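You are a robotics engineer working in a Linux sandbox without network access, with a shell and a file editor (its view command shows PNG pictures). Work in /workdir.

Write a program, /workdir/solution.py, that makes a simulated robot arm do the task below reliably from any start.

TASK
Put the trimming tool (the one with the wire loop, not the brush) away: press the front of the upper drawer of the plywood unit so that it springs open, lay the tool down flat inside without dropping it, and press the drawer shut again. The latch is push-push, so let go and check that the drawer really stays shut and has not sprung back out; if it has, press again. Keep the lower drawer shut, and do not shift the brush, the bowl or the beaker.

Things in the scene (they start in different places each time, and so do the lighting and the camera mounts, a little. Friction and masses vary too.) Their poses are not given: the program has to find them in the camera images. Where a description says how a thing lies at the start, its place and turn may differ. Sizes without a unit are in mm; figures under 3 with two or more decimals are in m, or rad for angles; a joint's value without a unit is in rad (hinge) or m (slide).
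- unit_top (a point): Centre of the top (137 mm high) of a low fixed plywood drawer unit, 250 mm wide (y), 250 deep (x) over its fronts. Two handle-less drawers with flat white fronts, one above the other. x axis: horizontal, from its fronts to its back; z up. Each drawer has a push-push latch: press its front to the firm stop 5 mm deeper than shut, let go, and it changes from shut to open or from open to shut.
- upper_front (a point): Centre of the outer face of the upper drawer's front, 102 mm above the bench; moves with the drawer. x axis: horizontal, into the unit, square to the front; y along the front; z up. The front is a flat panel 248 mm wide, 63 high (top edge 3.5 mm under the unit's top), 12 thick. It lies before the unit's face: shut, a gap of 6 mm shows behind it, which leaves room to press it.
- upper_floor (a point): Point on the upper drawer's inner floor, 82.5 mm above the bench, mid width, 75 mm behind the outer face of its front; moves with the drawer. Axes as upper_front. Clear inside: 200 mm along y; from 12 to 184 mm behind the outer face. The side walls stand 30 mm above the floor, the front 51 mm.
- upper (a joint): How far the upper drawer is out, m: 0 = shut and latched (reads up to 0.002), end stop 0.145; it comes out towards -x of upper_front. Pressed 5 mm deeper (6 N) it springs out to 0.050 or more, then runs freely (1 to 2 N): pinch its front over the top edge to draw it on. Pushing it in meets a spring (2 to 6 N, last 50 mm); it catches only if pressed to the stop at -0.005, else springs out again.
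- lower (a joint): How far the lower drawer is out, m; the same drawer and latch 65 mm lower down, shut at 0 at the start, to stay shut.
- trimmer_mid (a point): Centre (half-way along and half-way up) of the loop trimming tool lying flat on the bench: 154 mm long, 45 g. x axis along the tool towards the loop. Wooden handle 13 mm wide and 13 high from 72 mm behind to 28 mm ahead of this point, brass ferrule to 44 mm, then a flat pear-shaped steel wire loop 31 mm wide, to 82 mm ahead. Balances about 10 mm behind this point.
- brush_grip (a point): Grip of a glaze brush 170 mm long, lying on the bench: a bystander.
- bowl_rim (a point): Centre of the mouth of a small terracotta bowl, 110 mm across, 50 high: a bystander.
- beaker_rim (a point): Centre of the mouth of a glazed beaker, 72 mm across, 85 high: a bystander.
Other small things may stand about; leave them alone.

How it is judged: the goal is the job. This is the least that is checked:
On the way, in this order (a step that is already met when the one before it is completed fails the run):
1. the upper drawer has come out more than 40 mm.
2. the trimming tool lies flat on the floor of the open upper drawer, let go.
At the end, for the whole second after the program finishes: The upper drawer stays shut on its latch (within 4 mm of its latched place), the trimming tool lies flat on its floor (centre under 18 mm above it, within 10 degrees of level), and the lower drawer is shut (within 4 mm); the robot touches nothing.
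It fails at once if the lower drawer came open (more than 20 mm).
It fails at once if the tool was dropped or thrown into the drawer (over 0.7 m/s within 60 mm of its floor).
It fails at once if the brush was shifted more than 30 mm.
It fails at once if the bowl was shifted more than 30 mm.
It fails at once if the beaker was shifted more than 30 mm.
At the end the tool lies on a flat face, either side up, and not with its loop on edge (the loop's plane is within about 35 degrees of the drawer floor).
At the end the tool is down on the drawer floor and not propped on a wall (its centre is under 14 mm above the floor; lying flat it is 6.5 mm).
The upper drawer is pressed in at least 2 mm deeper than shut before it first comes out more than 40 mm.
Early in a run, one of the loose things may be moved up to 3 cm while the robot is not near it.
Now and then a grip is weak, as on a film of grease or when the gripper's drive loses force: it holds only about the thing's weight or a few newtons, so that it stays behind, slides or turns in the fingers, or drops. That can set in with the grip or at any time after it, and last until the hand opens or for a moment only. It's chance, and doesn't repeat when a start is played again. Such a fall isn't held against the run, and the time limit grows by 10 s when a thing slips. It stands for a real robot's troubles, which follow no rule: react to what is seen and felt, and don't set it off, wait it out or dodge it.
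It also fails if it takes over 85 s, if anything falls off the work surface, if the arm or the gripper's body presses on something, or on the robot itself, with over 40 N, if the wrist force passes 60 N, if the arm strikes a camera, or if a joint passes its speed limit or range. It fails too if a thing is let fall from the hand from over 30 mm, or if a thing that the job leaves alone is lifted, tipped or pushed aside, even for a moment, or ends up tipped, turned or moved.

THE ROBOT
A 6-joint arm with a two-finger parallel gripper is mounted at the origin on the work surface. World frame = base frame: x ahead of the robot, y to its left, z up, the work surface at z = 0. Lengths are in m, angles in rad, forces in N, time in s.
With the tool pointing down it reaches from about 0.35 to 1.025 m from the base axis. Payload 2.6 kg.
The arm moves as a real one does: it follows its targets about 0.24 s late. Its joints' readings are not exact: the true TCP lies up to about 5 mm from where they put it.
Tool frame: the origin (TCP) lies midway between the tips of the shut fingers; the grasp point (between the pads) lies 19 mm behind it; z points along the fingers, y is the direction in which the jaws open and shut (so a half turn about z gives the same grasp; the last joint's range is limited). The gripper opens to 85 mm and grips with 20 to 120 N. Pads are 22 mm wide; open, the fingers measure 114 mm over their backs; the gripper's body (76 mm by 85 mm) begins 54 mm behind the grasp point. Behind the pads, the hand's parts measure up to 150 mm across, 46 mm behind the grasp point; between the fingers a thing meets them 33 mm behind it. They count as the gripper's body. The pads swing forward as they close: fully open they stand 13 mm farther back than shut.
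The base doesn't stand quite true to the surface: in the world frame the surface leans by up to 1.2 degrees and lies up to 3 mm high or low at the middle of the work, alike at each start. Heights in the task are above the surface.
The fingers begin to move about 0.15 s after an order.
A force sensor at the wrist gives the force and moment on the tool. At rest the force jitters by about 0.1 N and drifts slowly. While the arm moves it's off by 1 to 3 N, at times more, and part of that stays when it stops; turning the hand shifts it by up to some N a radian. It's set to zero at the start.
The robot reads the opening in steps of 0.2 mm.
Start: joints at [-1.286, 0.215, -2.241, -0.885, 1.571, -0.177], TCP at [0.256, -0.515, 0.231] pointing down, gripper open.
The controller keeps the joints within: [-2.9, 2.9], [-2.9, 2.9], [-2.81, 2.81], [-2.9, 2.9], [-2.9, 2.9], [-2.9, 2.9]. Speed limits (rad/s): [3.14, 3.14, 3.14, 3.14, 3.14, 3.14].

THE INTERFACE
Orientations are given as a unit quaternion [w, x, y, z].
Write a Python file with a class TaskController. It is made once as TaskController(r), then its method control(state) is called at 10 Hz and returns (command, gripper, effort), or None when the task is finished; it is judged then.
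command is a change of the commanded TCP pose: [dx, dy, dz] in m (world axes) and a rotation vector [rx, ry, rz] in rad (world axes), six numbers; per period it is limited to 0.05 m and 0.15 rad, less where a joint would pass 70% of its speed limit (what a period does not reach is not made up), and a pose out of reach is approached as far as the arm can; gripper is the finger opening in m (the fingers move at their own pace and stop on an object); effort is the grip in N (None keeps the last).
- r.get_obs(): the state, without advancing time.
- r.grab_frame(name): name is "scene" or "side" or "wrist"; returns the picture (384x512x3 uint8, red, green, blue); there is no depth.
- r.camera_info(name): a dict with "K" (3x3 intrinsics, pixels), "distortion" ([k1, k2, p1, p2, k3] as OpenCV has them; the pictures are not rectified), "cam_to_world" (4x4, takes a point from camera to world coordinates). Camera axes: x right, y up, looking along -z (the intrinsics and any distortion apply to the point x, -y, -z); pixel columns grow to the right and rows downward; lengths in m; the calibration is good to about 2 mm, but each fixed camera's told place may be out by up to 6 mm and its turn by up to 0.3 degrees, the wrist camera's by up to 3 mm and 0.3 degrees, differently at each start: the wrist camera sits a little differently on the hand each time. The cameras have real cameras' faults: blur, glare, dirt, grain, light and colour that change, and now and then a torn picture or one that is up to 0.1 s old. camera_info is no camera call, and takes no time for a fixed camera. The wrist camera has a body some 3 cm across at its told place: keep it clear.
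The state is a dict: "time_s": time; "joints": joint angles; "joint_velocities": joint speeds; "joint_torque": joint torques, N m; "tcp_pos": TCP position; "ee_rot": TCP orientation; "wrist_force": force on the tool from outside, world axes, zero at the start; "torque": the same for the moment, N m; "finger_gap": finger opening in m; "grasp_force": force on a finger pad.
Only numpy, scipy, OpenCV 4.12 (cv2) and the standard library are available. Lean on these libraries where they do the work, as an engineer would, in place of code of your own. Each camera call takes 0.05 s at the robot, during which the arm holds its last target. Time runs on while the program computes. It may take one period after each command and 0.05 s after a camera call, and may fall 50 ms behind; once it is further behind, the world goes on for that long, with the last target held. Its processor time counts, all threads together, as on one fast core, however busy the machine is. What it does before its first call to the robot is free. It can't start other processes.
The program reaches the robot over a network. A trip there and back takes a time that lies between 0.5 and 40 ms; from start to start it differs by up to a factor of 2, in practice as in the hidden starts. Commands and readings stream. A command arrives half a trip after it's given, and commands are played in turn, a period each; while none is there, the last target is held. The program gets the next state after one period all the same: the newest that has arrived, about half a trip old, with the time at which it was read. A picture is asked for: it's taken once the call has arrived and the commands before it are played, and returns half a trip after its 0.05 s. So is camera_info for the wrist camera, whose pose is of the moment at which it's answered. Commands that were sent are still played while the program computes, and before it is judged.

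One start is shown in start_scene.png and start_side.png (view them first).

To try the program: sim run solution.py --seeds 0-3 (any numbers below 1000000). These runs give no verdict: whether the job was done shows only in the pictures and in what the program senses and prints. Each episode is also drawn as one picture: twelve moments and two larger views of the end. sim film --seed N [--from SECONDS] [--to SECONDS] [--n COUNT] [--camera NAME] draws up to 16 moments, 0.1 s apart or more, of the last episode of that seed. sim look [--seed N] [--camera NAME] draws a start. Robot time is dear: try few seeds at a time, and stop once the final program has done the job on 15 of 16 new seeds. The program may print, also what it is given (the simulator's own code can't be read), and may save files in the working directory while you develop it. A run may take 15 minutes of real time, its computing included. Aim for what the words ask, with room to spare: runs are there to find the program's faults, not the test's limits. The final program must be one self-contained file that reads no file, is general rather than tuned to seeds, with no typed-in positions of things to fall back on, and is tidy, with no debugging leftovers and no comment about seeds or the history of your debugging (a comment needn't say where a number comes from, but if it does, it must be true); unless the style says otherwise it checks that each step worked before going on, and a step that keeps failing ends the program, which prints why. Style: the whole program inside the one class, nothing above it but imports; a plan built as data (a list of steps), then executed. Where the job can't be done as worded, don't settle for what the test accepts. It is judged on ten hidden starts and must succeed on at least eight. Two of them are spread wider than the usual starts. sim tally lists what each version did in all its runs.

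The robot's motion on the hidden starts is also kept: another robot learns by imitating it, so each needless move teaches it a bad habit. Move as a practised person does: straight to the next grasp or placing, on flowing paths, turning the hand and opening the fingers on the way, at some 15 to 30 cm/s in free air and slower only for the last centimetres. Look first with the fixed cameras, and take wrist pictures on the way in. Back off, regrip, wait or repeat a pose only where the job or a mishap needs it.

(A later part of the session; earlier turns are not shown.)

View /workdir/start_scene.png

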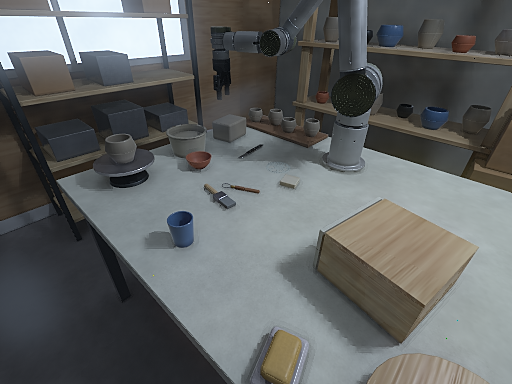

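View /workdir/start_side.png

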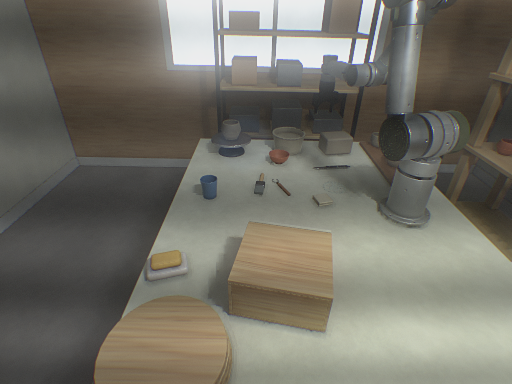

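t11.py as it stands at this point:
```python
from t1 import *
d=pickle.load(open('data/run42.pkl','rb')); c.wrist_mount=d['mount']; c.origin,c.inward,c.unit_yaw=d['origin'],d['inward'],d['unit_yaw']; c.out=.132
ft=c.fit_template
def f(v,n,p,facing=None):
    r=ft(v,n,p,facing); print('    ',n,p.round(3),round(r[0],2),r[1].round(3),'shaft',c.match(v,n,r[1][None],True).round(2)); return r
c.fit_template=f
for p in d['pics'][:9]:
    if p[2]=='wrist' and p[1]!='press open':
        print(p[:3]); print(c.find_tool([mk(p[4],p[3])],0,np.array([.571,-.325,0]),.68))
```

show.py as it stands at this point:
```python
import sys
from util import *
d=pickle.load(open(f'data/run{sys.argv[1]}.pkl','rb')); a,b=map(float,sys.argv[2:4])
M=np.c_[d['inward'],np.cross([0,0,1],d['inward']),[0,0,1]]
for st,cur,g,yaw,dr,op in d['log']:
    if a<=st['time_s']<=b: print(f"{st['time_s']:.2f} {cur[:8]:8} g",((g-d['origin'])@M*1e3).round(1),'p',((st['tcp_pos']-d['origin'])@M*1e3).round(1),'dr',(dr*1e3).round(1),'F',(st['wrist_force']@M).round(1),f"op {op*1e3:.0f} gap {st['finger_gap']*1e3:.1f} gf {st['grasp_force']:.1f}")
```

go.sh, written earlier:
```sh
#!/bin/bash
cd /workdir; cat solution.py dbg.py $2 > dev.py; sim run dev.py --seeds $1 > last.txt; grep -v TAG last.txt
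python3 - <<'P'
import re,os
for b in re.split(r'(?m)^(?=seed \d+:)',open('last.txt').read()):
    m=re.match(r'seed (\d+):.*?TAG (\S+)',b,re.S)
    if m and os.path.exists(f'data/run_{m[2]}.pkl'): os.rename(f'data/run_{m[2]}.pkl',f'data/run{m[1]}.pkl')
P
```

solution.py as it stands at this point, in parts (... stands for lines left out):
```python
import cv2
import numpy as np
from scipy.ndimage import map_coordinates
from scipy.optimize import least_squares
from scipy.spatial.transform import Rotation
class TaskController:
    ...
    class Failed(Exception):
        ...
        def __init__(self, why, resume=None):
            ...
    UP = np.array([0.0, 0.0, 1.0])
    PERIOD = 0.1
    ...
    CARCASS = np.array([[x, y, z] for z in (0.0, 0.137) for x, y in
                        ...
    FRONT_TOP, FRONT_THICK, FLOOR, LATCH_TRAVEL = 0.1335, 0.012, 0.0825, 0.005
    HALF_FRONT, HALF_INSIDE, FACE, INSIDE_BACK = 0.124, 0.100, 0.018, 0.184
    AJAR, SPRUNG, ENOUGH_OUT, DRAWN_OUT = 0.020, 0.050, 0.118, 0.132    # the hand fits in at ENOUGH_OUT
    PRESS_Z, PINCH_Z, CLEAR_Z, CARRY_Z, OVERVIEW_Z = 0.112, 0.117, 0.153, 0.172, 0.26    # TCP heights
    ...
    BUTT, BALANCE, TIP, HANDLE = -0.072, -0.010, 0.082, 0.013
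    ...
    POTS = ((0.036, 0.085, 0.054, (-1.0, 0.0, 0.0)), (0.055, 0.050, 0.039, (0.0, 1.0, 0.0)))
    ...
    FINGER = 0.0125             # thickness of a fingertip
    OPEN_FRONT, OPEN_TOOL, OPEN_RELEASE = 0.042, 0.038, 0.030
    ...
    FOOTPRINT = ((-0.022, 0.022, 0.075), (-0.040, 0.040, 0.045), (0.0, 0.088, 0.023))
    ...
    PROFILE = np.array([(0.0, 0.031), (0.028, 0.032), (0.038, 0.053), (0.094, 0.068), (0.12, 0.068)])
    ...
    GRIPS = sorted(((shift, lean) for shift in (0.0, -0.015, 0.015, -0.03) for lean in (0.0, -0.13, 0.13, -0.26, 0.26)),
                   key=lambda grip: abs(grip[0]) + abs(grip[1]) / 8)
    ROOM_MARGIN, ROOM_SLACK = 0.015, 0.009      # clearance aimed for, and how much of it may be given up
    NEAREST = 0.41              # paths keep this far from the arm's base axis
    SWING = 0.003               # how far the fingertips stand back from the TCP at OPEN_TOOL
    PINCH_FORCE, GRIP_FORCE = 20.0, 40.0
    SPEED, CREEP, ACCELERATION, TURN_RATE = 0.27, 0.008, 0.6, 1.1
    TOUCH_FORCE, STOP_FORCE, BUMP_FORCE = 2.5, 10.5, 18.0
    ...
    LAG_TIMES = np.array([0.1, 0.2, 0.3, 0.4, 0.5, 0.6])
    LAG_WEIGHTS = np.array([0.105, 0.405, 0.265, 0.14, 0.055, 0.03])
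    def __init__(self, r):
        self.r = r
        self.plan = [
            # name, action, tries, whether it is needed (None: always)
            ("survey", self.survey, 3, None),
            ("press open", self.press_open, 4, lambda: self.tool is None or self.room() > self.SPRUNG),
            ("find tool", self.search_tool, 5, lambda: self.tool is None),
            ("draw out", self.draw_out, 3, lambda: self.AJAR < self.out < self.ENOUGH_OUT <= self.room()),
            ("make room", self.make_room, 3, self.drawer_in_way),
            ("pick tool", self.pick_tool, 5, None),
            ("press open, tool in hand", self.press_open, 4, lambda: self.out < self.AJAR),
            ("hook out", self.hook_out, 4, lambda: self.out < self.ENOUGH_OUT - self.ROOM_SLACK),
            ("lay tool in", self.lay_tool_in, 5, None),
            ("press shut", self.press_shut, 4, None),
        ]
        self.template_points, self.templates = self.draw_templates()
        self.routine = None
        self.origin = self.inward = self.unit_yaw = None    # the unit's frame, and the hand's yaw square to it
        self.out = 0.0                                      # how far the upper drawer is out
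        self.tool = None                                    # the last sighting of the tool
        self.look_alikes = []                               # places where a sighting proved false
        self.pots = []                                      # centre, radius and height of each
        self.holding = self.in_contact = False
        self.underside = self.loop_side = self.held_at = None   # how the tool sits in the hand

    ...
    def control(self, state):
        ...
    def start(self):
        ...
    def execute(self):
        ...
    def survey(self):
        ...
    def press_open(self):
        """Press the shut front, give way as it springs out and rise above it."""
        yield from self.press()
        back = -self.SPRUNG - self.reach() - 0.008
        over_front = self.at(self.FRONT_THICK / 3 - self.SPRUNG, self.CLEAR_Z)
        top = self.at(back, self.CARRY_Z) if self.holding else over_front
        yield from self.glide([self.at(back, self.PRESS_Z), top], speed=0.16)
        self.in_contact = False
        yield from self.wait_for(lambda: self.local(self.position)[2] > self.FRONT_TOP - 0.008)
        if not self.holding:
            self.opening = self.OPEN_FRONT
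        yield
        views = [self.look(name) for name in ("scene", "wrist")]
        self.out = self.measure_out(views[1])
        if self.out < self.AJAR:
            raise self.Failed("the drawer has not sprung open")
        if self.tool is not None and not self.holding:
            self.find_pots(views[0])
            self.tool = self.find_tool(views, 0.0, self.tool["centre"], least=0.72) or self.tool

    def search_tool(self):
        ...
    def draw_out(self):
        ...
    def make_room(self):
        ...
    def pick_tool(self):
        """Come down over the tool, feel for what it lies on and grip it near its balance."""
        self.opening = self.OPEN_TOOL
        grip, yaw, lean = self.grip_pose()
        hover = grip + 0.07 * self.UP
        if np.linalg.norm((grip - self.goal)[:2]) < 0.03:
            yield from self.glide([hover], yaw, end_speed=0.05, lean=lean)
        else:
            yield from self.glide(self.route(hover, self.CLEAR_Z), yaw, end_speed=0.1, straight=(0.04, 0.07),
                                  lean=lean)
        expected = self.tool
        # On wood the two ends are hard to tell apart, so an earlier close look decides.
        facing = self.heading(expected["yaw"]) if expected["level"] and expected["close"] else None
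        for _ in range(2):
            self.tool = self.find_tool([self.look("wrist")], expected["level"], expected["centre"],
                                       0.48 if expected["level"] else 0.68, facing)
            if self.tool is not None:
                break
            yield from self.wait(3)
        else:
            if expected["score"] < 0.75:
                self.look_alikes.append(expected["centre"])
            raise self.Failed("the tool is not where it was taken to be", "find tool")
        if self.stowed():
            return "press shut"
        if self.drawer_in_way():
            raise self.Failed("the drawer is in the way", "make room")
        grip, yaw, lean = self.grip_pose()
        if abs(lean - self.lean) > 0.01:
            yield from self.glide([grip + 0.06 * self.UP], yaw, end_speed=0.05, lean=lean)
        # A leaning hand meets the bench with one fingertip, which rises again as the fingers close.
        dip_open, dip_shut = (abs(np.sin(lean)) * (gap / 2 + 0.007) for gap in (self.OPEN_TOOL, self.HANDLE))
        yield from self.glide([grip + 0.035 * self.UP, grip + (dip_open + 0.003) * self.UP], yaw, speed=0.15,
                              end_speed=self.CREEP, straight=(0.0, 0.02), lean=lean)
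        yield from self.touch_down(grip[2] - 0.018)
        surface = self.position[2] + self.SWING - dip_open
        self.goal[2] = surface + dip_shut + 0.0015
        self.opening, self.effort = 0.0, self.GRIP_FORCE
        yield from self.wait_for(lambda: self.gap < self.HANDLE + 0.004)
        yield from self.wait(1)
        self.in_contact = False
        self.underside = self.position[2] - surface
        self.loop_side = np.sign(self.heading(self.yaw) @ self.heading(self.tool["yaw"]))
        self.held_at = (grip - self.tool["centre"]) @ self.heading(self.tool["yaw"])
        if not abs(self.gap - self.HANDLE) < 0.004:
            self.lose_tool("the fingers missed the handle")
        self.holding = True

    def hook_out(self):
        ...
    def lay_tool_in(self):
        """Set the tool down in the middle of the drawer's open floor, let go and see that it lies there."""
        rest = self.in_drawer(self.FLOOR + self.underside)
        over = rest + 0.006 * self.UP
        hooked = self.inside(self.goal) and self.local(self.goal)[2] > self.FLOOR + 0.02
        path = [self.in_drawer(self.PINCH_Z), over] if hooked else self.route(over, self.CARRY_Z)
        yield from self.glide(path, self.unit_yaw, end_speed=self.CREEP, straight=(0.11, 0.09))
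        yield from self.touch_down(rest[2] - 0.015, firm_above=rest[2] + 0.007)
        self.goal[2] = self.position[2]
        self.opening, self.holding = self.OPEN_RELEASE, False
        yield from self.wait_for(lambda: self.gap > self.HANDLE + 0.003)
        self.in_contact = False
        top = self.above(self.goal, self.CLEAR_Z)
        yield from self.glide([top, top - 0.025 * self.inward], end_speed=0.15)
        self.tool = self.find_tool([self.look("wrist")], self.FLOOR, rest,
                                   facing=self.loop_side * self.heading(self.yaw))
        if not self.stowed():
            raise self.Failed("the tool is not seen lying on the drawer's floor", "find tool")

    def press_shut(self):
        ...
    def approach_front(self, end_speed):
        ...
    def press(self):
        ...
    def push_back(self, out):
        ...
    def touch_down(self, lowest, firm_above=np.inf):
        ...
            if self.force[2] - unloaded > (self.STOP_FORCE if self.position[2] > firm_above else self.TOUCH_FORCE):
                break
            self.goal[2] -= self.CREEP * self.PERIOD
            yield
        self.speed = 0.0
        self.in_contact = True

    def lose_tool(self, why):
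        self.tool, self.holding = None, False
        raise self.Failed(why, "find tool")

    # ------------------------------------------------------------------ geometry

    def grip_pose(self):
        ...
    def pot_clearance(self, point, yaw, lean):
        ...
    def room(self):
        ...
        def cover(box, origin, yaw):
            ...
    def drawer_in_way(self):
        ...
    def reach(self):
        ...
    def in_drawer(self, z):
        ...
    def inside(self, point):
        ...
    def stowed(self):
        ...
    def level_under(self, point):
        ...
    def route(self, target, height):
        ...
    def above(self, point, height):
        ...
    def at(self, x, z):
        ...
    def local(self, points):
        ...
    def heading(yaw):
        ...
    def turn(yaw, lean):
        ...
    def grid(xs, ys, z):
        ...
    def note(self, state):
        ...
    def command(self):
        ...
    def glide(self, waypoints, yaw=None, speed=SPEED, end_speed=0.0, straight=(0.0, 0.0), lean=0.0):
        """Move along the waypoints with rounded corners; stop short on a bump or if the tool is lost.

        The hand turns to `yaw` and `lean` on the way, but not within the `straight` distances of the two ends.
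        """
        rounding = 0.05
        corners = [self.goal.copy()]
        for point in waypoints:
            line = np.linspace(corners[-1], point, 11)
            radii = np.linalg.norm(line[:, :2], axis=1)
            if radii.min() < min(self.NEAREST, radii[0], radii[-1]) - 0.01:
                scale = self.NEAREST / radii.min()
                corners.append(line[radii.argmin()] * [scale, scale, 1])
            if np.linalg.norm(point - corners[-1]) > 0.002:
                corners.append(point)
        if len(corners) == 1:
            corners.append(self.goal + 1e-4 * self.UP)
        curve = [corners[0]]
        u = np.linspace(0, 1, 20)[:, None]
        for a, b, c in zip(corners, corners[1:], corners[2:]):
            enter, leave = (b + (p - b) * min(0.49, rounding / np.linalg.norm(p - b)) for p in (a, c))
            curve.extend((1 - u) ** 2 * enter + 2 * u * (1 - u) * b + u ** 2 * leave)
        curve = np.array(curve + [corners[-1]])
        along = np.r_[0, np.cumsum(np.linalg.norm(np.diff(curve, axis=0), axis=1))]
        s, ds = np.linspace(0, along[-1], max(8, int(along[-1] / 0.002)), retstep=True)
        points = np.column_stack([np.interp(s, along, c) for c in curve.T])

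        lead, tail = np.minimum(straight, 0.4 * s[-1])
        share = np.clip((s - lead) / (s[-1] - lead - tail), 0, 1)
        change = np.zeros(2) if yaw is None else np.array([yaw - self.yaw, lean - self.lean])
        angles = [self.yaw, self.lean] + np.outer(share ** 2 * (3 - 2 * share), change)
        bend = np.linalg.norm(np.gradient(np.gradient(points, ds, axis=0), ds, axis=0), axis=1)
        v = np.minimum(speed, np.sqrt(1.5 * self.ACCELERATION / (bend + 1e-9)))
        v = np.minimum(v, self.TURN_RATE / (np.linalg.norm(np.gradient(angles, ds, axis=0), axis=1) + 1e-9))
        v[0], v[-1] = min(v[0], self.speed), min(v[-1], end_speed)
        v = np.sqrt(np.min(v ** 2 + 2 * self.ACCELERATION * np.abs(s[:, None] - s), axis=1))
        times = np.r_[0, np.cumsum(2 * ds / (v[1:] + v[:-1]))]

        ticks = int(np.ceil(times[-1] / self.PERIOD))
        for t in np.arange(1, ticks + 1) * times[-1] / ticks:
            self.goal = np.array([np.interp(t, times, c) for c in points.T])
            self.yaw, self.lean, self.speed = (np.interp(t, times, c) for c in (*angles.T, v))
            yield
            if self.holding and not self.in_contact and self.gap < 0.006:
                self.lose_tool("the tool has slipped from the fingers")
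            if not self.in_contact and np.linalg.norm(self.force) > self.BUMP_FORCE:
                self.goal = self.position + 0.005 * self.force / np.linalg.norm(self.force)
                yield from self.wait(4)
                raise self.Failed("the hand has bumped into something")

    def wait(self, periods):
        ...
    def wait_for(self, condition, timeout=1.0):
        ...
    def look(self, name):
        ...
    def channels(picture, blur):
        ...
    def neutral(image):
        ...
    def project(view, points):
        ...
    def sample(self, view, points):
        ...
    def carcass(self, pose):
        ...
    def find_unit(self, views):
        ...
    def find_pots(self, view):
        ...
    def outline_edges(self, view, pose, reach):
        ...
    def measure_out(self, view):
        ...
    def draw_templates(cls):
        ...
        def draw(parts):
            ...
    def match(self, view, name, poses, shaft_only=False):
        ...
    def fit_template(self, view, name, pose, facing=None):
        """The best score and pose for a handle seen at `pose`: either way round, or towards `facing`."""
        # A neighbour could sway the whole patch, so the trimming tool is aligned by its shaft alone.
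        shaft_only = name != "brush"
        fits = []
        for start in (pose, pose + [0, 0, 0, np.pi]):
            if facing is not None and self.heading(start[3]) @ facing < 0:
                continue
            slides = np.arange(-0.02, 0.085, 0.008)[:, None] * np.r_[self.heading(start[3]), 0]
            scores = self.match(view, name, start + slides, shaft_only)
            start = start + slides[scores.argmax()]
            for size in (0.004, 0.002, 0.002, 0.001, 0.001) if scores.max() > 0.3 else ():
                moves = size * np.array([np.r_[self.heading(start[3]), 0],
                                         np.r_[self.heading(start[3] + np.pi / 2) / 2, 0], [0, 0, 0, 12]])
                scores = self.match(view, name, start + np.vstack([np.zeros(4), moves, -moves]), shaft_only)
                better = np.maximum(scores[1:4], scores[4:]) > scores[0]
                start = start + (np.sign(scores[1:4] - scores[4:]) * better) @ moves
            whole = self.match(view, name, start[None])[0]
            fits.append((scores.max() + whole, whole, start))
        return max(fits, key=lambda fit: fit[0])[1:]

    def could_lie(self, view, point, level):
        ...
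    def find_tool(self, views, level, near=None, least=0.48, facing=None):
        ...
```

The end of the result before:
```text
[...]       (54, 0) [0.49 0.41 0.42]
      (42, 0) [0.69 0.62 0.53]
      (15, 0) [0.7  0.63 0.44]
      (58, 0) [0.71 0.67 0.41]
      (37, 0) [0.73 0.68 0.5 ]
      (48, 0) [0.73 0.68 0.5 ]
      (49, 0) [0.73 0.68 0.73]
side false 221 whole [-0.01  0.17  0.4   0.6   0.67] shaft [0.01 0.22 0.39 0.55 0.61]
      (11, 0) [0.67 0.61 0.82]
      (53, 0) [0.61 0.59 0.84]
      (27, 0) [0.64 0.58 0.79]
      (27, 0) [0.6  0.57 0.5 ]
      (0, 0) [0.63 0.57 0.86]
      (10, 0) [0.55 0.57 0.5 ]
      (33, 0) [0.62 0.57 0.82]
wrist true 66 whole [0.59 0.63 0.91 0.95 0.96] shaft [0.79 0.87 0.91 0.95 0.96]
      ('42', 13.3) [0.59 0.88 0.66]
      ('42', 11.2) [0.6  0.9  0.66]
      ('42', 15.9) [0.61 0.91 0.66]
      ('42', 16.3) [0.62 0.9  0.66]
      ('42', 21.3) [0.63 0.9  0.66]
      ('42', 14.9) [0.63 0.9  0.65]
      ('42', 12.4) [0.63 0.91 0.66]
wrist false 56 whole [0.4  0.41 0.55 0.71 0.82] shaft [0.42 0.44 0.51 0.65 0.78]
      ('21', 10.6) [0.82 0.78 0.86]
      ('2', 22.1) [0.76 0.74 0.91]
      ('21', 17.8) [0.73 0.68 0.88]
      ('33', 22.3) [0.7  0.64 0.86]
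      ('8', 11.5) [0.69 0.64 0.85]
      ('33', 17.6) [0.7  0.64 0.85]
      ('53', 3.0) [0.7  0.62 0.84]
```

```bash
cd /workdir && python3 - <<'P'
s=open('solution.py').read()
def rep(a,b):
    global s
    assert s.count(a)==1,a
    s=s.replace(a,b)
rep('''            whole = self.match(view, name, start[None])[0]
            fits.append((scores.max() + whole, whole, start))''','''            whole = self.match(view, name, start[None])[0]
            # In the drawer a bare shaft proves little, as the walls' edges look much the same.
            fits.append((scores.max() + whole, whole if name == "on wood" else max(whole, scores.max()), start))''')
rep('''        else:
            if expected["score"] < 0.75:
                self.look_alikes.append(expected["centre"])
            raise self.Failed("the tool is not where it was taken to be", "find tool")
''','''        else:
            self.doubt(expected)
''')
rep('''    def lose_tool(self, why):''','''    def doubt(self, sighting):
        """The wrist camera does not bear a sighting out: look anew, unless it is a clear one made twice."""
        if sighting["score"] < 0.75:
            self.look_alikes.append(sighting["centre"])
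        elif self.doubted is not None and np.linalg.norm(sighting["centre"] - self.doubted) < 0.01:
            self.tool = sighting
            return
        self.doubted = sighting["centre"]
        raise self.Failed("the tool is not where it was taken to be", "find tool")

    def lose_tool(self, why):''')
rep('''        self.pots = []                                      # centre''','''        self.doubted = None                                 # the place of the last unconfirmed sighting
        self.pots = []                                      # centre''')
open('solution.py','w').write(s)
P
python3 t11.py | grep -v '^  '; awk 'length>120' solution.py; ./go.sh 42,25,57,13; sim tally | tail -2
```

```text
(10.8333, 'pick tool', 'wrist')
{'centre': array([ 0.5692, -0.321 ,  0.0059]), 'yaw': np.float64(5.7569330997857735), 'level': 0, 'score': np.float64(0.8945099212026335), 'close': True}
(11.2333, 'pick tool', 'wrist')
{'centre': array([ 0.5692, -0.3212,  0.0059]), 'yaw': np.float64(5.75427640825228), 'level': 0, 'score': np.float64(0.9042279959107203), 'close': True}
(12.425, 'find tool', 'wrist')
{'centre': array([ 0.5693, -0.3214,  0.0059]), 'yaw': np.float64(5.758574217339662), 'level': 0, 'score': np.float64(0.9059816112483564), 'close': True}
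seed 42: ran (24.1 s, 0.21 s of it while the program computed)
  peaks (forces smoothed over 0.04 s; joint_speed as a share of its limit): {'wrist_N': 20.89, 'joint_speed': 0.21}
  printed:
    0.0 > survey out=0.000
       tool 0.0 ([0.5614, -0.305, 0.0059], 330.2, 0.77, [-0.462, 0.037, 0.006])
    0.5 > press open out=0.000
       stop at [-7.5e+00  1.0e-01  1.1e+02] shift -2.3
       out 0.048
       tool 0.0 ([0.571, -0.3252, 0.0059], 330.1, 0.77, [-0.481, 0.03, 0.006])
    6.3 > draw out out=0.048
    8.6 > pick tool out=0.132
       tool 0.0 ([0.5689, -0.3207, 0.0059], 329.9, 0.9, [-0.477, 0.031, 0.006])
       touch at -0.4 mm vs expected; pos [ 0.535 -0.299 -0.004] z0 -0.0006
    13.0 > lay tool in out=0.132
       touch at -2.2 mm vs expected; pos [0.5146 0.103  0.0784] z0 -0.0006
       tool 0.0825 ([0.5548, 0.0974, 0.0884], 5.6, 0.86, [-0.059, 0.001, 0.089])
    18.4 > press shut out=0.132
       stop at [ -7.5   2.2 110.8] shift 0.0
       out 0.001
    Done after 22.8 s: the tool is in the drawer and the drawer stays shut.
seed 25: ran (31.35 s, 0.33 s of it while the program computed)
  peaks (forces smoothed over 0.04 s; joint_speed as a share of its limit): {'wrist_N': 26.11, 'joint_speed': 0.29}
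  printed:
    0.0 > survey out=0.000
       tool 0.0 ([0.5917, -0.3209, 0.0041], 24.7, 0.87, [-0.388, -0.147, 0.007])
    0.5 > press open out=0.000
       stop at [ -7.5   0.7 110.1] shift 0.6
       out 0.047
       tool 0.0 ([0.6073, -0.3335, 0.0041], 25.7, 0.87, [-0.4, -0.163, 0.007])
    6.1 > draw out out=0.047
    8.5 > pick tool out=0.132
       tool 0.0 ([0.6057, -0.3342, 0.0041], 25.0, 0.93, [-0.4, -0.162, 0.007])
       touch at 2.4 mm vs expected; pos [ 0.5969 -0.3395 -0.003 ] z0 -0.0024
    12.5 > lay tool in out=0.132
    13.0 s, lay tool in: the tool has slipped from the fingers
    13.0 > find tool out=0.132
       tool 0.0 ([0.6042, -0.3311, 0.0041], 25.4, 0.92, [-0.397, -0.16, 0.007])
       tool 0.0825 None
       tool 0.137 None
    13.7 > pick tool out=0.132
       tool 0.0 ([0.6037, -0.3309, 0.0041], 25.6, 0.93, [-0.397, -0.16, 0.007])
       touch at 2.3 mm vs expected; pos [ 0.5953 -0.3354 -0.0031] z0 -0.0024
    16.3 > lay tool in out=0.132
       touch at -0.6 mm vs expected; pos [0.4602 0.0305 0.0781] z0 -0.0024
    20.7 s, lay tool in: the hand has bumped into something
    20.7 > lay tool in out=0.132
       touch at -1.5 mm vs expected; pos [0.4614 0.0278 0.0772] z0 -0.0024
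    23.8 s, lay tool in: the hand has bumped into something
    23.8 > lay tool in out=0.132
       touch at -1.5 mm vs expected; pos [0.4614 0.027  0.0772] z0 -0.0024
    26.9 s, lay tool in: the hand has bumped into something
    26.9 > lay tool in out=0.132
       touch at -1.5 mm vs expected; pos [0.4613 0.0282 0.0772] z0 -0.0024
    30.0 s, lay tool in: the hand has bumped into something
    Giving up: 'lay tool in' failed 5 times.
seed 57: ran (24.62 s, 0.19 s of it while the program computed)
  peaks (forces smoothed over 0.04 s; joint_speed as a share of its limit): {'wrist_N': 19.37, 'joint_speed': 0.25}
  printed:
    0.0 > survey out=0.000
       tool 0.0 ([0.4894, -0.3188, 0.0063], -167.5, 0.87, [-0.552, -0.061, 0.007])
    0.4 > press open out=0.000
       stop at [ -7.5   0.6 110.1] shift 0.4
       out 0.049
       tool 0.0 ([0.4731, -0.328, 0.0063], -167.7, 0.87, [-0.563, -0.046, 0.007])
    6.6 > draw out out=0.049
    8.8 > pick tool out=0.132
       tool 0.0 ([0.4791, -0.3283, 0.0063], -167.7, 0.94, [-0.563, -0.052, 0.007])
       touch at -1.2 mm vs expected; pos [ 0.49   -0.3246 -0.0043] z0 -0.0002
    13.5 > lay tool in out=0.132
       touch at 0.4 mm vs expected; pos [0.4804 0.1878 0.0816] z0 -0.0002
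       tool 0.0825 ([0.4702, 0.1898, 0.0888], 175.1, 0.84, [-0.048, 0.001, 0.089])
    18.8 > press shut out=0.132
       stop at [ -7.4  -0.8 111.6] shift 0.0
       out 0.001
    Done after 23.3 s: the tool is in the drawer and the drawer stays shut.
seed 13: ran (23.61 s, 0.22 s of it while the program computed)
  peaks (forces smoothed over 0.04 s; joint_speed as a share of its limit): {'wrist_N': 20.89, 'joint_speed': 0.28}
  printed:
    0.0 > survey out=0.000
       tool 0.0 ([0.6276, -0.025, 0.0056], 297.5, 0.89, [-0.241, -0.158, 0.006])
    0.5 > press open out=0.000
       stop at [ -7.5   0.4 110.1] shift -0.9
       out 0.052
       tool 0.0 ([0.6229, -0.0521, 0.0056], 298.3, 0.94, [-0.268, -0.157, 0.006])
    6.6 > draw out out=0.052
    8.9 > pick tool out=0.132
       tool 0.0 ([0.6203, -0.051, 0.0056], 298.7, 0.92, [-0.267, -0.154, 0.006])
       touch at -0.1 mm vs expected; pos [ 0.6156 -0.0419 -0.004 ] z0 -0.0009
    13.0 > lay tool in out=0.132
       touch at -2.7 mm vs expected; pos [0.4827 0.1842 0.0777] z0 -0.0009
       tool 0.0825 ([0.4922, 0.1742, 0.0881], 353.1, 0.81, [-0.06, 0.001, 0.089])
    17.9 > press shut out=0.132
       stop at [ -7.4  -0.8 111.5] shift 0.0
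       out 0.003
    Done after 22.3 s: the tool is in the drawer and the drawer stays shut.
seed 13 drawn, picture: /workdir/pics/film_149_13.png
seed 25 drawn, picture: /workdir/pics/film_149_25.png
seed 42 drawn, picture: /workdir/pics/film_149_42.png
seed 57 drawn, picture: /workdir/pics/film_149_57.png
4 run
version 21, dev.py: 4 runs, on seeds 13,25,42,57; peak wrist force 26 N, highest fall 0 mm, largest shift of a thing to be left alone 0 mm
The program as it stands hasn't run.
```

```bash
cd /workdir && python3 show.py 25 15.6 24.2; sim film --seed 25 --from 16 --to 23.5 --n 16 --camera wrist
```

View /workdir/pics/film_149_25.png

```text
15.61 pick too g [-402.3 -151.    -2.6] p [-402.5 -151.9    1.2] dr [ 1.4 -3.5  4.3] F [-0.2  0.1  0.2] op 38 gap 38.0 gf 0.0
15.71 pick too g [-402.3 -151.    -3.4] p [-402.4 -151.7   -0.1] dr [ 1.5 -3.5  4.2] F [-0.1 -0.   0.2] op 38 gap 38.0 gf 0.0
15.81 pick too g [-402.3 -151.     3.8] p [-402.4 -151.7   -0.7] dr [ 1.5 -3.5  4.2] F [2.3 4.5 6.2] op 0 gap 38.0 gf 2.7
15.91 pick too g [-402.3 -151.     3.8] p [-402.5 -151.8   -0.8] dr [ 1.5 -3.5  4.2] F [ 6.3 10.8 16.5] op 0 gap 38.0 gf 8.2
16.01 pick too g [-402.3 -151.     3.8] p [-402.7 -151.9   -0.8] dr [ 1.5 -3.5  4.2] F [ 2.9  8.5 15.7] op 0 gap 37.4 gf 8.9
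16.11 pick too g [-402.3 -151.     3.8] p [-404.6 -152.8    0.4] dr [ 1.5 -3.5  4.2] F [-4.8 -2.4  7.2] op 0 gap 23.5 gf 3.7
16.21 pick too g [-402.3 -151.     3.8] p [-403.2 -153.2    1. ] dr [ 1.5 -3.5  4.2] F [-0.6 -0.8  2. ] op 0 gap 11.7 gf 44.0
16.31 lay tool g [-402.3 -151.     6.8] p [-403.  -152.5    1. ] dr [ 2.1 -3.8  3.3] F [-0.3 -0.6  1.3] op 0 gap 11.7 gf 44.2
16.41 lay tool g [-402.3 -151.    15.3] p [-402.6 -152.1    1.4] dr [ 2.2 -3.8  2.8] F [ 0.1  0.2 -0.5] op 0 gap 11.7 gf 43.8
16.51 lay tool g [-402.3 -151.    29.7] p [-402.6 -151.9    2.9] dr [ 2.3 -3.8  2.8] F [ 0.1  0.1 -0.1] op 0 gap 11.7 gf 43.8
16.61 lay tool g [-402.3 -151.    49.8] p [-401.8 -150.9    5.5] dr [ 2.1 -3.6  2.9] F [ 0.2  0.2 -0.9] op 0 gap 11.7 gf 43.8
16.71 lay tool g [-402.3 -151.    75.2] p [-401.9 -150.3   12.1] dr [ 1.9 -3.5  3. ] F [ 0.4  0.6 -0.3] op 0 gap 11.7 gf 43.8
16.81 lay tool g [-402.3 -151.   101.6] p [-402.3 -150.    23.4] dr [ 1.8 -3.5  3.2] F [ 0.1  0.6 -0.4] op 0 gap 11.7 gf 43.8
16.91 lay tool g [-402.2 -151.   127.6] p [-402.6 -150.3   39.7] dr [ 1.7 -3.5  3.3] F [ 0.4 -0.1 -0.9] op 0 gap 11.7 gf 43.8
17.01 lay tool g [-397.7 -148.9  148.7] p [-403.  -150.7   60.5] dr [ 1.7 -3.6  3.3] F [ 0.2  0.5 -0.3] op 0 gap 11.7 gf 43.8
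17.11 lay tool g [-387.7 -144.3  162.6] p [-403.3 -151.2   84.5] dr [ 1.7 -3.7  3.4] F [ 0.8  0.2 -1.2] op 0 gap 11.7 gf 43.8
17.21 lay tool g [-371.6 -136.9  170.4] p [-403.3 -151.2  109.5] dr [ 1.8 -3.8  3.4] F [0.3 0.6 0.4] op 0 gap 11.7 gf 43.8
17.31 lay tool g [-349.1 -126.6  172. ] p [-402.1 -149.5  132.6] dr [ 1.7 -4.1  3.6] F [-0.5 -0.   0.1] op 0 gap 11.7 gf 43.8
17.41 lay tool g [-325.1 -115.6  172. ] p [-396.2 -145.6  150.7] dr [ 1.6 -4.5  3.8] F [-0.4 -0.   0.2] op 0 gap 11.7 gf 43.8
17.51 lay tool g [-301.  -104.6  172. ] p [-383.9 -140.   163.2] dr [ 1.5 -4.9  4. ] F [-0.7  0.7  0.5] op 0 gap 11.7 gf 43.8
17.61 lay tool g [-277.   -93.6  172. ] p [-365.6 -131.4  169.2] dr [ 1.4 -5.1  4.1] F [-1.2 -0.2  0.3] op 0 gap 11.7 gf 43.8
17.71 lay tool g [-253.   -82.6  172. ] p [-343.3 -120.6  170.4] dr [ 1.2 -5.2  4. ] F [-0.6 -0.1 -0.8] op 0 gap 11.7 gf 43.8
17.81 lay tool g [-229.   -71.6  172. ] p [-320.3 -110.8  172. ] dr [ 1.1 -5.3  4. ] F [-0.3 -0.4  0.1] op 0 gap 11.7 gf 43.8
17.91 lay tool g [-204.9  -60.6  172. ] p [-296.5 -100.3  172.4] dr [ 1.1 -5.4  4.1] F [ 0.   0.1 -0.4] op 0 gap 11.7 gf 43.8
18.01 lay tool g [-180.9  -49.5  172. ] p [-272.4  -89.8  172.8] dr [ 1.  -5.5  4.1] F [0.5 0.3 0. ] op 0 gap 11.7 gf 43.7
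18.11 lay tool g [-156.9  -38.5  172. ] p [-248.3  -79.2  173. ] dr [ 1.  -5.6  4.2] F [0.2 0.6 0.1] op 0 gap 11.7 gf 43.7
18.21 lay tool g [-132.9  -27.5  172. ] p [-224.2  -68.5  173.2] dr [ 1.  -5.7  4.2] F [ 0.4 -0.2 -0.1] op 0 gap 11.7 gf 43.7
18.31 lay tool g [-108.9  -16.5  172. ] p [-200.   -57.8  173.2] dr [ 1.  -5.8  4.3] F [-0.4 -0.6  0.3] op 0 gap 11.7 gf 43.7
18.41 lay tool g [-85.4  -5.8 171.3] p [-175.9  -47.1  173.3] dr [ 1.1 -5.9  4.4] F [-0.8 -0.  -0.2] op 0 gap 11.7 gf 43.7
18.51 lay tool g [-67.2   2.6 165.2] p [-151.7  -36.3  173.3] dr [ 1.1 -6.   4.5] F [ 0.6  0.5 -0.2] op 0 gap 11.7 gf 43.7
18.61 lay tool g [-56.2   7.6 153.7] p [-127.6  -25.6  173.3] dr [ 1.2 -6.   4.6] F [ 0.2  0.4 -0.7] op 0 gap 11.7 gf 43.7
18.71 lay tool g [-51.2   9.9 136. ] p [-104.5  -15.5  172.6] dr [ 1.3 -6.1  4.7] F [-0.2  0.5 -0.5] op 0 gap 11.7 gf 43.7
18.81 lay tool g [-51.   10.  115.4] p [-84.7  -6.9 170. ] dr [ 1.5 -6.3  4.9] F [-0.   0.7 -0.3] op 0 gap 11.7 gf 43.7
18.91 lay tool g [-51.   10.  100.2] p [-69.9  -1.9 164.5] dr [ 1.9 -6.6  5.6] F [0.6 0.  0.9] op 0 gap 11.7 gf 43.7
19.01 lay tool g [-51.   10.   90.9] p [-60.4   2.2 151.2] dr [ 2.4 -6.8  6.2] F [0.8 0.1 0.4] op 0 gap 11.7 gf 43.7
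19.11 lay tool g [-51.   10.   87.2] p [-55.5   4.5 134.1] dr [ 2.8 -7.   6.6] F [-0.1  0.3 -0.3] op 0 gap 11.7 gf 43.7
19.21 lay tool g [-51.   10.   86.4] p [-53.3   6.1 117.4] dr [ 3.1 -7.2  7.1] F [-0.3  0.2 -0.6] op 0 gap 11.7 gf 43.7
19.31 lay tool g [-51.   10.   85.6] p [-52.1   7.4 104.3] dr [ 3.4 -7.3  7.6] F [-0.2  0.2 -0.4] op 0 gap 11.7 gf 43.7
19.41 lay tool g [-51.   10.   84.8] p [-51.5   8.3  96. ] dr [ 3.7 -7.4  8.2] F [-0.2  0.9 -0.7] op 0 gap 11.7 gf 43.7
19.51 lay tool g [-51.  10.  84.] p [-50.8   8.6  91.4] dr [ 3.9 -7.2  8.6] F [-0.2  0.1 -0.1] op 0 gap 11.7 gf 43.7
19.61 lay tool g [-51.   10.   83.2] p [-49.8   9.9  87.2] dr [ 3.7 -6.7  8.3] F [0.  0.6 0.1] op 0 gap 11.7 gf 43.7
19.71 lay tool g [-51.   10.   82.4] p [-48.9  11.1  83.9] dr [ 3.2 -6.1  7.5] F [ 0.3  0.2 -0.4] op 0 gap 11.7 gf 43.7
19.81 lay tool g [-51.   10.   81.6] p [-48.5  12.   81.5] dr [ 2.7 -5.5  6.6] F [ 0.3  0.3 -0.1] op 0 gap 11.7 gf 43.7
19.91 lay tool g [-51.   10.   80.5] p [-48.4  12.1  80.5] dr [ 2.7 -5.5  6.6] F [0.5 4.6 7.6] op 30 gap 11.7 gf 46.5
20.01 lay tool g [-51.   10.   80.5] p [-48.4  12.1  80.5] dr [ 2.7 -5.5  6.6] F [ 0.5 10.9 17.5] op 30 gap 11.7 gf 48.9
20.11 lay tool g [-51.   10.   80.5] p [-48.4  12.1  80.4] dr [ 2.7 -5.5  6.6] F [-0.1  9.3 15.8] op 30 gap 12.2 gf 32.8
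20.21 lay tool g [-51.   10.   83.1] p [-48.4  12.   79.8] dr [ 2.  -4.4  6.1] F [ 1.8  7.8 16.4] op 30 gap 26.3 gf 8.2
20.31 lay tool g [-48.9  14.1  84.1] p [-48.8  12.   79.5] dr [ 1.6 -3.9  5.8] F [-0.6  7.7 16.8] op 30 gap 30.1 gf 8.3
20.41 lay tool g [-48.9  14.1  84.1] p [-48.7  12.   79.5] dr [ 1.3 -3.5  5.5] F [-0.2  8.1 17.3] op 30 gap 30.1 gf 8.6
20.51 lay tool g [-48.9  14.1  84.1] p [-48.7  12.   79.6] dr [ 1.1 -3.2  4.9] F [-0.1  6.4 12.1] op 30 gap 30.1 gf 5.9
20.61 lay tool g [-48.9  14.1  84.1] p [-48.5  12.5  79.8] dr [ 1.3 -3.1  4.1] F [-0.2 -0.2  0.3] op 30 gap 30.1 gf 0.0
20.71 lay tool g [-48.9  14.1  87.1] p [-48.4  13.9  80.3] dr [ 1.1 -3.   3.4] F [-0.2  0.2  0.4] op 30 gap 30.1 gf 0.0
20.81 lay tool g [-48.9  14.1  95.9] p [-48.4  14.1  81.6] dr [ 1.1 -2.9  3.2] F [-0.2 -0.   0.2] op 30 gap 30.1 gf 0.0
20.91 lay tool g [-48.9  14.1 110.7] p [-48.4  14.4  83. ] dr [ 1.  -2.8  3.2] F [-0.1  0.5 -0. ] op 30 gap 30.1 gf 0.0
21.01 lay tool g [-48.9  14.1 131.4] p [-48.9  14.6  85.8] dr [ 0.9 -2.9  3.2] F [ 0.1  0.  -0. ] op 30 gap 30.1 gf 0.0
21.11 lay tool g [-49.   13.9 150.8] p [-49.4  14.9  92.2] dr [ 0.7 -3.   3.2] F [-0.1  0.5 -0.1] op 30 gap 30.1 gf 0.0
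21.21 lay tool g [-49.3  13.4 164.2] p [-49.5  16.3 102.6] dr [ 0.4 -3.1  3.1] F [-0.   0.9 -0.5] op 30 gap 30.1 gf 0.0
21.31 lay tool g [-49.8  12.4 171.7] p [-49.3  17.8 117.3] dr [-0.  -3.   2.9] F [-0.2  0.6 -0.6] op 30 gap 30.1 gf 0.0
21.41 lay tool g [-50.6  10.8 166.6] p [-49.4  16.7 134.9] dr [-0.2 -3.1  2.7] F [ 0.6 -0.2 -0.2] op 30 gap 30.1 gf 0.0
21.51 lay tool g [-50.9  10.3 154.8] p [-49.4  15.7 150.5] dr [-0.5 -3.1  2.6] F [ 0.6 -0.1  0.3] op 30 gap 30.1 gf 0.0
21.61 lay tool g [-51.   10.  137.1] p [-49.5  14.4 161.5] dr [-0.8 -3.   2.5] F [0.7 0.2 0.8] op 30 gap 30.1 gf 0.0
21.71 lay tool g [-51.   10.  116.2] p [-50.1  12.7 164.3] dr [-0.8 -3.   2.5] F [ 0.6 -0.4  1.3] op 30 gap 30.1 gf 0.0
21.81 lay tool g [-51.   10.  100.6] p [-50.6  10.8 160. ] dr [-0.7 -3.   2.8] F [0.4 1.  1.3] op 30 gap 30.1 gf 0.0
21.91 lay tool g [-51.  10.  91.] p [-51.5   6.3 149.8] dr [-0.1 -3.2  3.2] F [ 0.6 -0.1  1.3] op 30 gap 30.1 gf 0.0
22.01 lay tool g [-51.   10.   87.2] p [-51.9   5.6 133. ] dr [ 0.4 -3.3  3.5] F [0.3 0.4 0.4] op 30 gap 30.1 gf 0.0
22.11 lay tool g [-51.   10.   86.4] p [-52.1   6.  116.4] dr [ 0.8 -3.5  3.8] F [ 0.8  0.5 -0.8] op 30 gap 30.1 gf 0.0
22.21 lay tool g [-51.   10.   85.6] p [-52.1   6.8 103.2] dr [ 1.3 -3.7  4.1] F [-0.5 -0.  -0.4] op 30 gap 30.1 gf 0.0
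22.31 lay tool g [-51.   10.   84.8] p [-52.    7.6  94.8] dr [ 1.6 -3.9  4.4] F [ 0.1 -0.1 -0.2] op 30 gap 30.1 gf 0.0
22.41 lay tool g [-51.  10.  84.] p [-51.9   7.9  90.6] dr [ 2.  -4.1  4.8] F [-0.1  0.3  0.1] op 30 gap 30.1 gf 0.0
22.51 lay tool g [-51.   10.   83.2] p [-51.8   8.6  88.1] dr [ 2.1 -4.3  5. ] F [ 0.3 -0.   0.2] op 30 gap 30.1 gf 0.0
22.61 lay tool g [-51.   10.   82.4] p [-51.8   9.3  86.2] dr [ 2.  -4.4  5. ] F [0.2 0.4 0.6] op 30 gap 30.1 gf 0.0
22.71 lay tool g [-51.   10.   81.6] p [-51.7   9.9  84.6] dr [ 1.9 -4.5  4.8] F [-0.2  0.3  0.5] op 30 gap 30.1 gf 0.0
22.81 lay tool g [-51.   10.   80.8] p [-51.7  10.3  83.2] dr [ 1.7 -4.6  4.6] F [0.2 0.2 0.4] op 30 gap 30.1 gf 0.0
22.91 lay tool g [-51.  10.  80.] p [-51.7  10.5  82.2] dr [ 1.6 -4.7  4.4] F [0.  0.2 0.3] op 30 gap 30.1 gf 0.0
23.01 lay tool g [-51.   10.   79.2] p [-51.7  10.6  81.3] dr [ 1.5 -4.8  4.2] F [0.1 0.1 0.1] op 30 gap 30.1 gf 0.0
23.11 lay tool g [-51.   10.   78.4] p [-51.6  10.7  80.5] dr [ 1.3 -4.9  4.1] F [-0.1 -0.1  0.1] op 30 gap 30.1 gf 0.0
23.21 lay tool g [-51.   10.   77.6] p [-51.2  10.8  79.8] dr [ 1.1 -4.9  4. ] F [0.1 0.  0.2] op 30 gap 30.1 gf 0.3
23.31 lay tool g [-51.   10.   82.2] p [-51.   10.7  79.6] dr [ 1.  -4.8  4.1] F [-0.8  5.2  9.7] op 30 gap 30.1 gf 4.8
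23.41 lay tool g [-51.   13.2  83.8] p [-50.8  10.7  79.5] dr [ 0.9 -4.7  4.3] F [-0.8 11.  19. ] op 30 gap 30.1 gf 9.3
23.51 lay tool g [-51.   13.2  83.8] p [-50.7  10.7  79.5] dr [ 0.8 -4.6  4.5] F [-0.6 12.1 20.5] op 30 gap 30.1 gf 10.1
23.61 lay tool g [-51.   13.2  83.8] p [-50.6  10.7  79.6] dr [ 0.8 -4.6  4.1] F [-0.7  7.5 11.2] op 30 gap 30.1 gf 5.4
23.71 lay tool g [-51.   13.2  83.8] p [-50.3  11.4  80.1] dr [ 1.  -4.4  3.3] F [0.4 0.3 0.2] op 30 gap 30.1 gf 0.0
23.81 lay tool g [-51.   13.2  86.9] p [-50.2  12.4  81. ] dr [ 1.  -4.2  2.9] F [0.2 0.5 0.1] op 30 gap 30.1 gf 0.0
23.91 lay tool g [-51.   13.2  95.7] p [-50.2  12.7  82.3] dr [ 1.  -4.   2.9] F [0.  0.2 0.2] op 30 gap 30.1 gf 0.0
24.01 lay tool g [-51.   13.2 110.5] p [-50.2  13.1  83.5] dr [ 1.  -3.9  3. ] F [0.  0.3 0. ] op 30 gap 30.1 gf 0.0
24.11 lay tool g [-51.   13.2 131.2] p [-50.2  13.5  86.2] dr [ 0.9 -3.7  3.1] F [-0.   0.1 -0.2] op 30 gap 30.1 gf 0.0
picture: /workdir/pics/part_3_25.png
```

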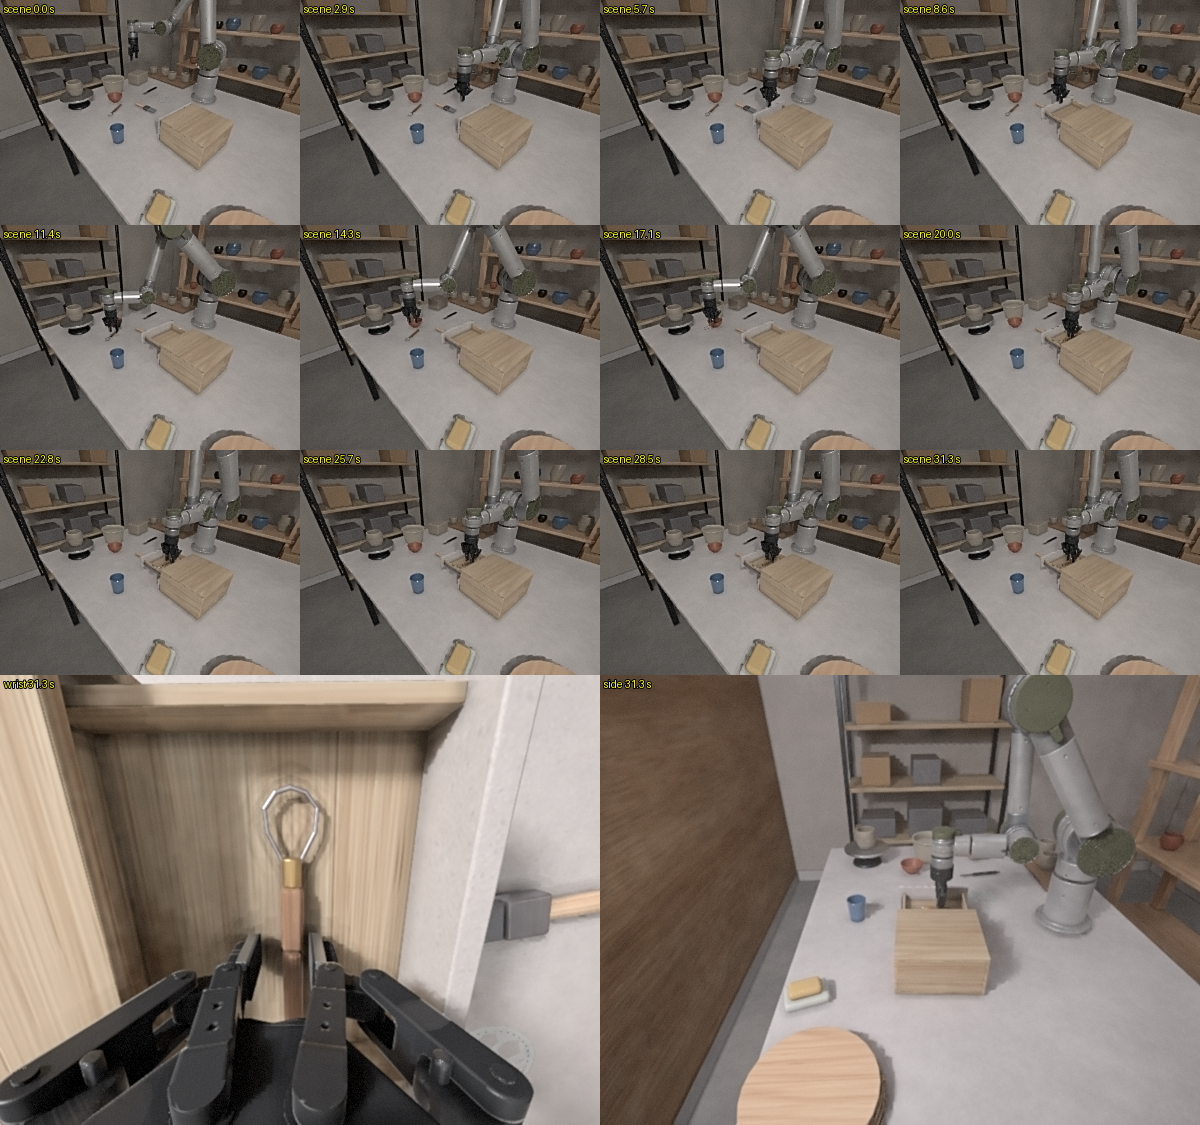

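```bash
cd /workdir && python3 - <<'P'
s=open('solution.py').read()
def rep(a,b):
    global s
    assert s.count(a)==1,a
    s=s.replace(a,b)
rep('''        rest = self.in_drawer(self.FLOOR + self.underside)
''','''        if not self.holding:
            return "find tool"
        rest = self.in_drawer(self.FLOOR + self.underside)
''')
rep('''        self.goal[2] = self.position[2]
        self.opening, self.holding = self.OPEN_RELEASE, False
''','''        self.goal[2] = self.position[2] + 0.002     # takes the load off the floor
        self.opening, self.holding, self.tool = self.OPEN_RELEASE, False, None
''')
rep('''        ticks = int(np.ceil(times[-1] / self.PERIOD))
''','''        ticks = int(np.ceil(times[-1] / self.PERIOD))
        least_force = np.inf        # what lingers of a contact that is being left is no bump
''')
rep('''            if not self.in_contact and np.linalg.norm(self.force) > self.BUMP_FORCE:
                self.goal = self.position + 0.005 * self.force / np.linalg.norm(self.force)
''','''            force = np.linalg.norm(self.force)
            least_force = min(least_force, force)
            if not self.in_contact and force > least_force + self.BUMP_FORCE:
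                self.goal = self.position + 0.005 * self.force / force
''')
open('solution.py','w').write(s)
P
awk 'length>120' solution.py; ./go.sh 25,30,53,1; sim tally | tail -2
```

```text
seed 25: ran (23.08 s, 0.19 s of it while the program computed)
  peaks (forces smoothed over 0.04 s; joint_speed as a share of its limit): {'wrist_N': 22.77, 'joint_speed': 0.29}
  printed:
    0.0 > survey out=0.000
       tool 0.0 ([0.5917, -0.3209, 0.0041], 24.7, 0.87, [-0.388, -0.147, 0.007])
    0.4 > press open out=0.000
       stop at [ -7.5   0.7 110.1] shift 0.6
       out 0.047
       tool 0.0 ([0.6069, -0.3337, 0.0041], 25.8, 0.87, [-0.4, -0.163, 0.007])
    6.1 > draw out out=0.047
    8.5 > pick tool out=0.132
       tool 0.0 ([0.6062, -0.334, 0.0041], 25.0, 0.93, [-0.4, -0.162, 0.007])
       touch at 2.3 mm vs expected; pos [ 0.5976 -0.3394 -0.0031] z0 -0.0024
    12.6 > lay tool in out=0.132
       touch at -0.7 mm vs expected; pos [0.4602 0.0288 0.0781] z0 -0.0024
       tool 0.0825 ([0.4686, 0.0212, 0.0866], 355.6, 0.84, [-0.057, 0.003, 0.089])
    17.4 > press shut out=0.132
       stop at [ -7.5   3.  110.5] shift 0.0
       out 0.000
    Done after 21.8 s: the tool is in the drawer and the drawer stays shut.
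seed 30: ran (21.32 s, 0.23 s of it while the program computed)
  peaks (forces smoothed over 0.04 s; joint_speed as a share of its limit): {'wrist_N': 25.53, 'joint_speed': 0.26}
  printed:
    0.0 > survey out=0.000
       tool 0.0 ([0.5487, -0.0347, 0.0054], 348.6, 0.89, [-0.154, -0.053, 0.007])
    0.5 > press open out=0.000
       stop at [ -7.5  -1.1 111.1] shift -5.3
       out 0.051
       tool 0.0 ([0.5596, -0.0317, 0.0054], 348.7, 0.94, [-0.146, -0.064, 0.007])
    5.9 > pick tool out=0.051
       tool 0.0 ([0.5594, -0.0331, 0.0054], 349.0, 0.92, [-0.147, -0.063, 0.007])
       touch at -0.6 mm vs expected; pos [ 0.5496 -0.0302 -0.0047] z0 -0.0011
    9.4 > hook out out=0.051
    12.3 > lay tool in out=0.132
       touch at -2.0 mm vs expected; pos [0.4804 0.0593 0.0782] z0 -0.0011
       tool 0.0825 ([0.4895, 0.0517, 0.0879], 3.4, 0.87, [-0.059, 0.002, 0.089])
    15.6 > press shut out=0.132
       stop at [ -7.4   2.3 111.3] shift 0.0
       out 0.002
    Done after 20.0 s: the tool is in the drawer and the drawer stays shut.
seed 53: ran (24.06 s, 0.17 s of it while the program computed)
  peaks (forces smoothed over 0.04 s; joint_speed as a share of its limit): {'wrist_N': 16.04, 'joint_speed': 0.42}
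  printed:
    0.0 > survey out=0.000
       tool 0.0 ([0.4297, -0.0625, 0.0068], 288.0, 0.8, [-0.167, 0.106, 0.007])
    0.5 > press open out=0.000
       stop at [ -7.5  -0.4 111.3] shift -5.1
       out 0.049
       tool 0.0 ([0.4345, -0.0858, 0.0068], 287.8, 0.77, [-0.186, 0.107, 0.007])
    6.0 > pick tool out=0.049
       tool 0.0 ([0.424, -0.0968, 0.0068], 288.6, 0.93, [-0.194, 0.119, 0.007])
       touch at -3.1 mm vs expected; pos [ 0.4206 -0.0873 -0.0058] z0 0.0003
    10.8 > hook out out=0.049
    14.5 > lay tool in out=0.132
       touch at -4.2 mm vs expected; pos [0.4991 0.0678 0.0784] z0 0.0003
       tool 0.0825 ([0.511, 0.0628, 0.0893], 13.7, 0.83, [-0.059, -0.002, 0.089])
    18.2 > press shut out=0.132
       stop at [ -7.4   1.2 111.9] shift 0.0
       out 0.002
    Done after 22.8 s: the tool is in the drawer and the drawer stays shut.
seed 1: ran (23.92 s, 0.14 s of it while the program computed)
  peaks (forces smoothed over 0.04 s; joint_speed as a share of its limit): {'wrist_N': 23.76, 'joint_speed': 0.24}
  printed:
    0.0 > survey out=0.000
       tool 0.0 ([0.6084, -0.2797, 0.0052], 317.5, 0.83, [-0.372, 0.164, 0.006])
    0.4 > press open out=0.000
       stop at [ -7.5  -0.5 113.4] shift -0.1
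       out 0.049
       tool 0.0 ([0.6318, -0.2911, 0.0052], 317.0, 0.82, [-0.388, 0.144, 0.006])
    6.7 > draw out out=0.049
    8.9 > pick tool out=0.132
       tool 0.0 ([0.6258, -0.2897, 0.0052], 320.0, 0.94, [-0.386, 0.149, 0.006])
       touch at 1.2 mm vs expected; pos [ 0.6186 -0.2837 -0.0031] z0 -0.0013
    13.1 > lay tool in out=0.132
       touch at 0.5 mm vs expected; pos [0.6825 0.0696 0.0804] z0 -0.0013
       tool 0.0825 ([0.6915, 0.0663, 0.0877], 13.6, 0.86, [-0.055, 0.001, 0.089])
    18.1 > press shut out=0.132
       stop at [ -7.5   0.3 112.5] shift 0.0
       out 0.000
    Done after 22.6 s: the tool is in the drawer and the drawer stays shut.
seed 1 drawn, picture: /workdir/pics/film_153_1.png
seed 25 drawn, picture: /workdir/pics/film_153_25.png
seed 30 drawn, picture: /workdir/pics/film_153_30.png
seed 53 drawn, picture: /workdir/pics/film_153_53.png
4 run
version 22, dev.py: 4 runs, on seeds 1,25,30,53; peak wrist force 26 N, highest fall 0 mm, largest shift of a thing to be left alone 0 mm
The program as it stands hasn't run.
```

```bash
cd /workdir && cp solution.py v22.py; sim run solution.py --seeds 500-507; sim tally | tail -2
```

```text
seed 500: ran (23.37 s, 0.19 s of it while the program computed)
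  peaks (forces smoothed over 0.04 s; joint_speed as a share of its limit): {'wrist_N': 26.25, 'joint_speed': 0.24}
  printed:
    Done after 22.1 s: the tool is in the drawer and the drawer stays shut.
seed 501: ran (22.77 s, 0.24 s of it while the program computed)
  peaks (forces smoothed over 0.04 s; joint_speed as a share of its limit): {'wrist_N': 20.34, 'joint_speed': 0.25}
  printed:
    Done after 21.5 s: the tool is in the drawer and the drawer stays shut.
seed 502: ran (22.67 s, 0.25 s of it while the program computed)
  peaks (forces smoothed over 0.04 s; joint_speed as a share of its limit): {'wrist_N': 25.46, 'joint_speed': 0.28}
  printed:
    Done after 21.4 s: the tool is in the drawer and the drawer stays shut.
seed 503: ran (23.49 s, 0.2 s of it while the program computed)
  peaks (forces smoothed over 0.04 s; joint_speed as a share of its limit): {'wrist_N': 20.92, 'joint_speed': 0.28}
  printed:
    Done after 22.2 s: the tool is in the drawer and the drawer stays shut.
seed 504: ran (23.57 s, 0.27 s of it while the program computed)
  peaks (forces smoothed over 0.04 s; joint_speed as a share of its limit): {'wrist_N': 16.86, 'joint_speed': 0.45}
  printed:
    Done after 22.3 s: the tool is in the drawer and the drawer stays shut.
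seed 505: ran (24.15 s, 0.21 s of it while the program computed)
  peaks (forces smoothed over 0.04 s; joint_speed as a share of its limit): {'wrist_N': 15.61, 'joint_speed': 0.46}
  printed:
    Done after 22.8 s: the tool is in the drawer and the drawer stays shut.
seed 506: ran (23.54 s, 0.23 s of it while the program computed)
  peaks (forces smoothed over 0.04 s; joint_speed as a share of its limit): {'wrist_N': 24.53, 'joint_speed': 0.35}
  printed:
    Done after 22.2 s: the tool is in the drawer and the drawer stays shut.
seed 507: ran (21.62 s, 0.23 s of it while the program computed)
  peaks (forces smoothed over 0.04 s; joint_speed as a share of its limit): {'wrist_N': 15.75, 'joint_speed': 0.45}
  printed:
    Done after 20.3 s: the tool is in the drawer and the drawer stays shut.
seed 500 drawn, picture: /workdir/pics/film_161_500.png
seed 501 drawn, picture: /workdir/pics/film_161_501.png
seed 502 drawn, picture: /workdir/pics/film_161_502.png
seed 503 drawn, picture: /workdir/pics/film_161_503.png
seed 504 drawn, picture: /workdir/pics/film_161_504.png
seed 505 drawn, picture: /workdir/pics/film_161_505.png
seed 506 drawn, picture: /workdir/pics/film_161_506.png
seed 507 drawn, picture: /workdir/pics/film_161_507.png
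8 run
version 22, dev.py: 4 runs, on seeds 1,25,30,53; peak wrist force 26 N, highest fall 0 mm, largest shift of a thing to be left alone 0 mm
version 23, solution.py as it stands: 8 runs, on seeds 500-507; peak wrist force 26 N, highest fall 4 mm, largest shift of a thing to be left alone 24 mm
```

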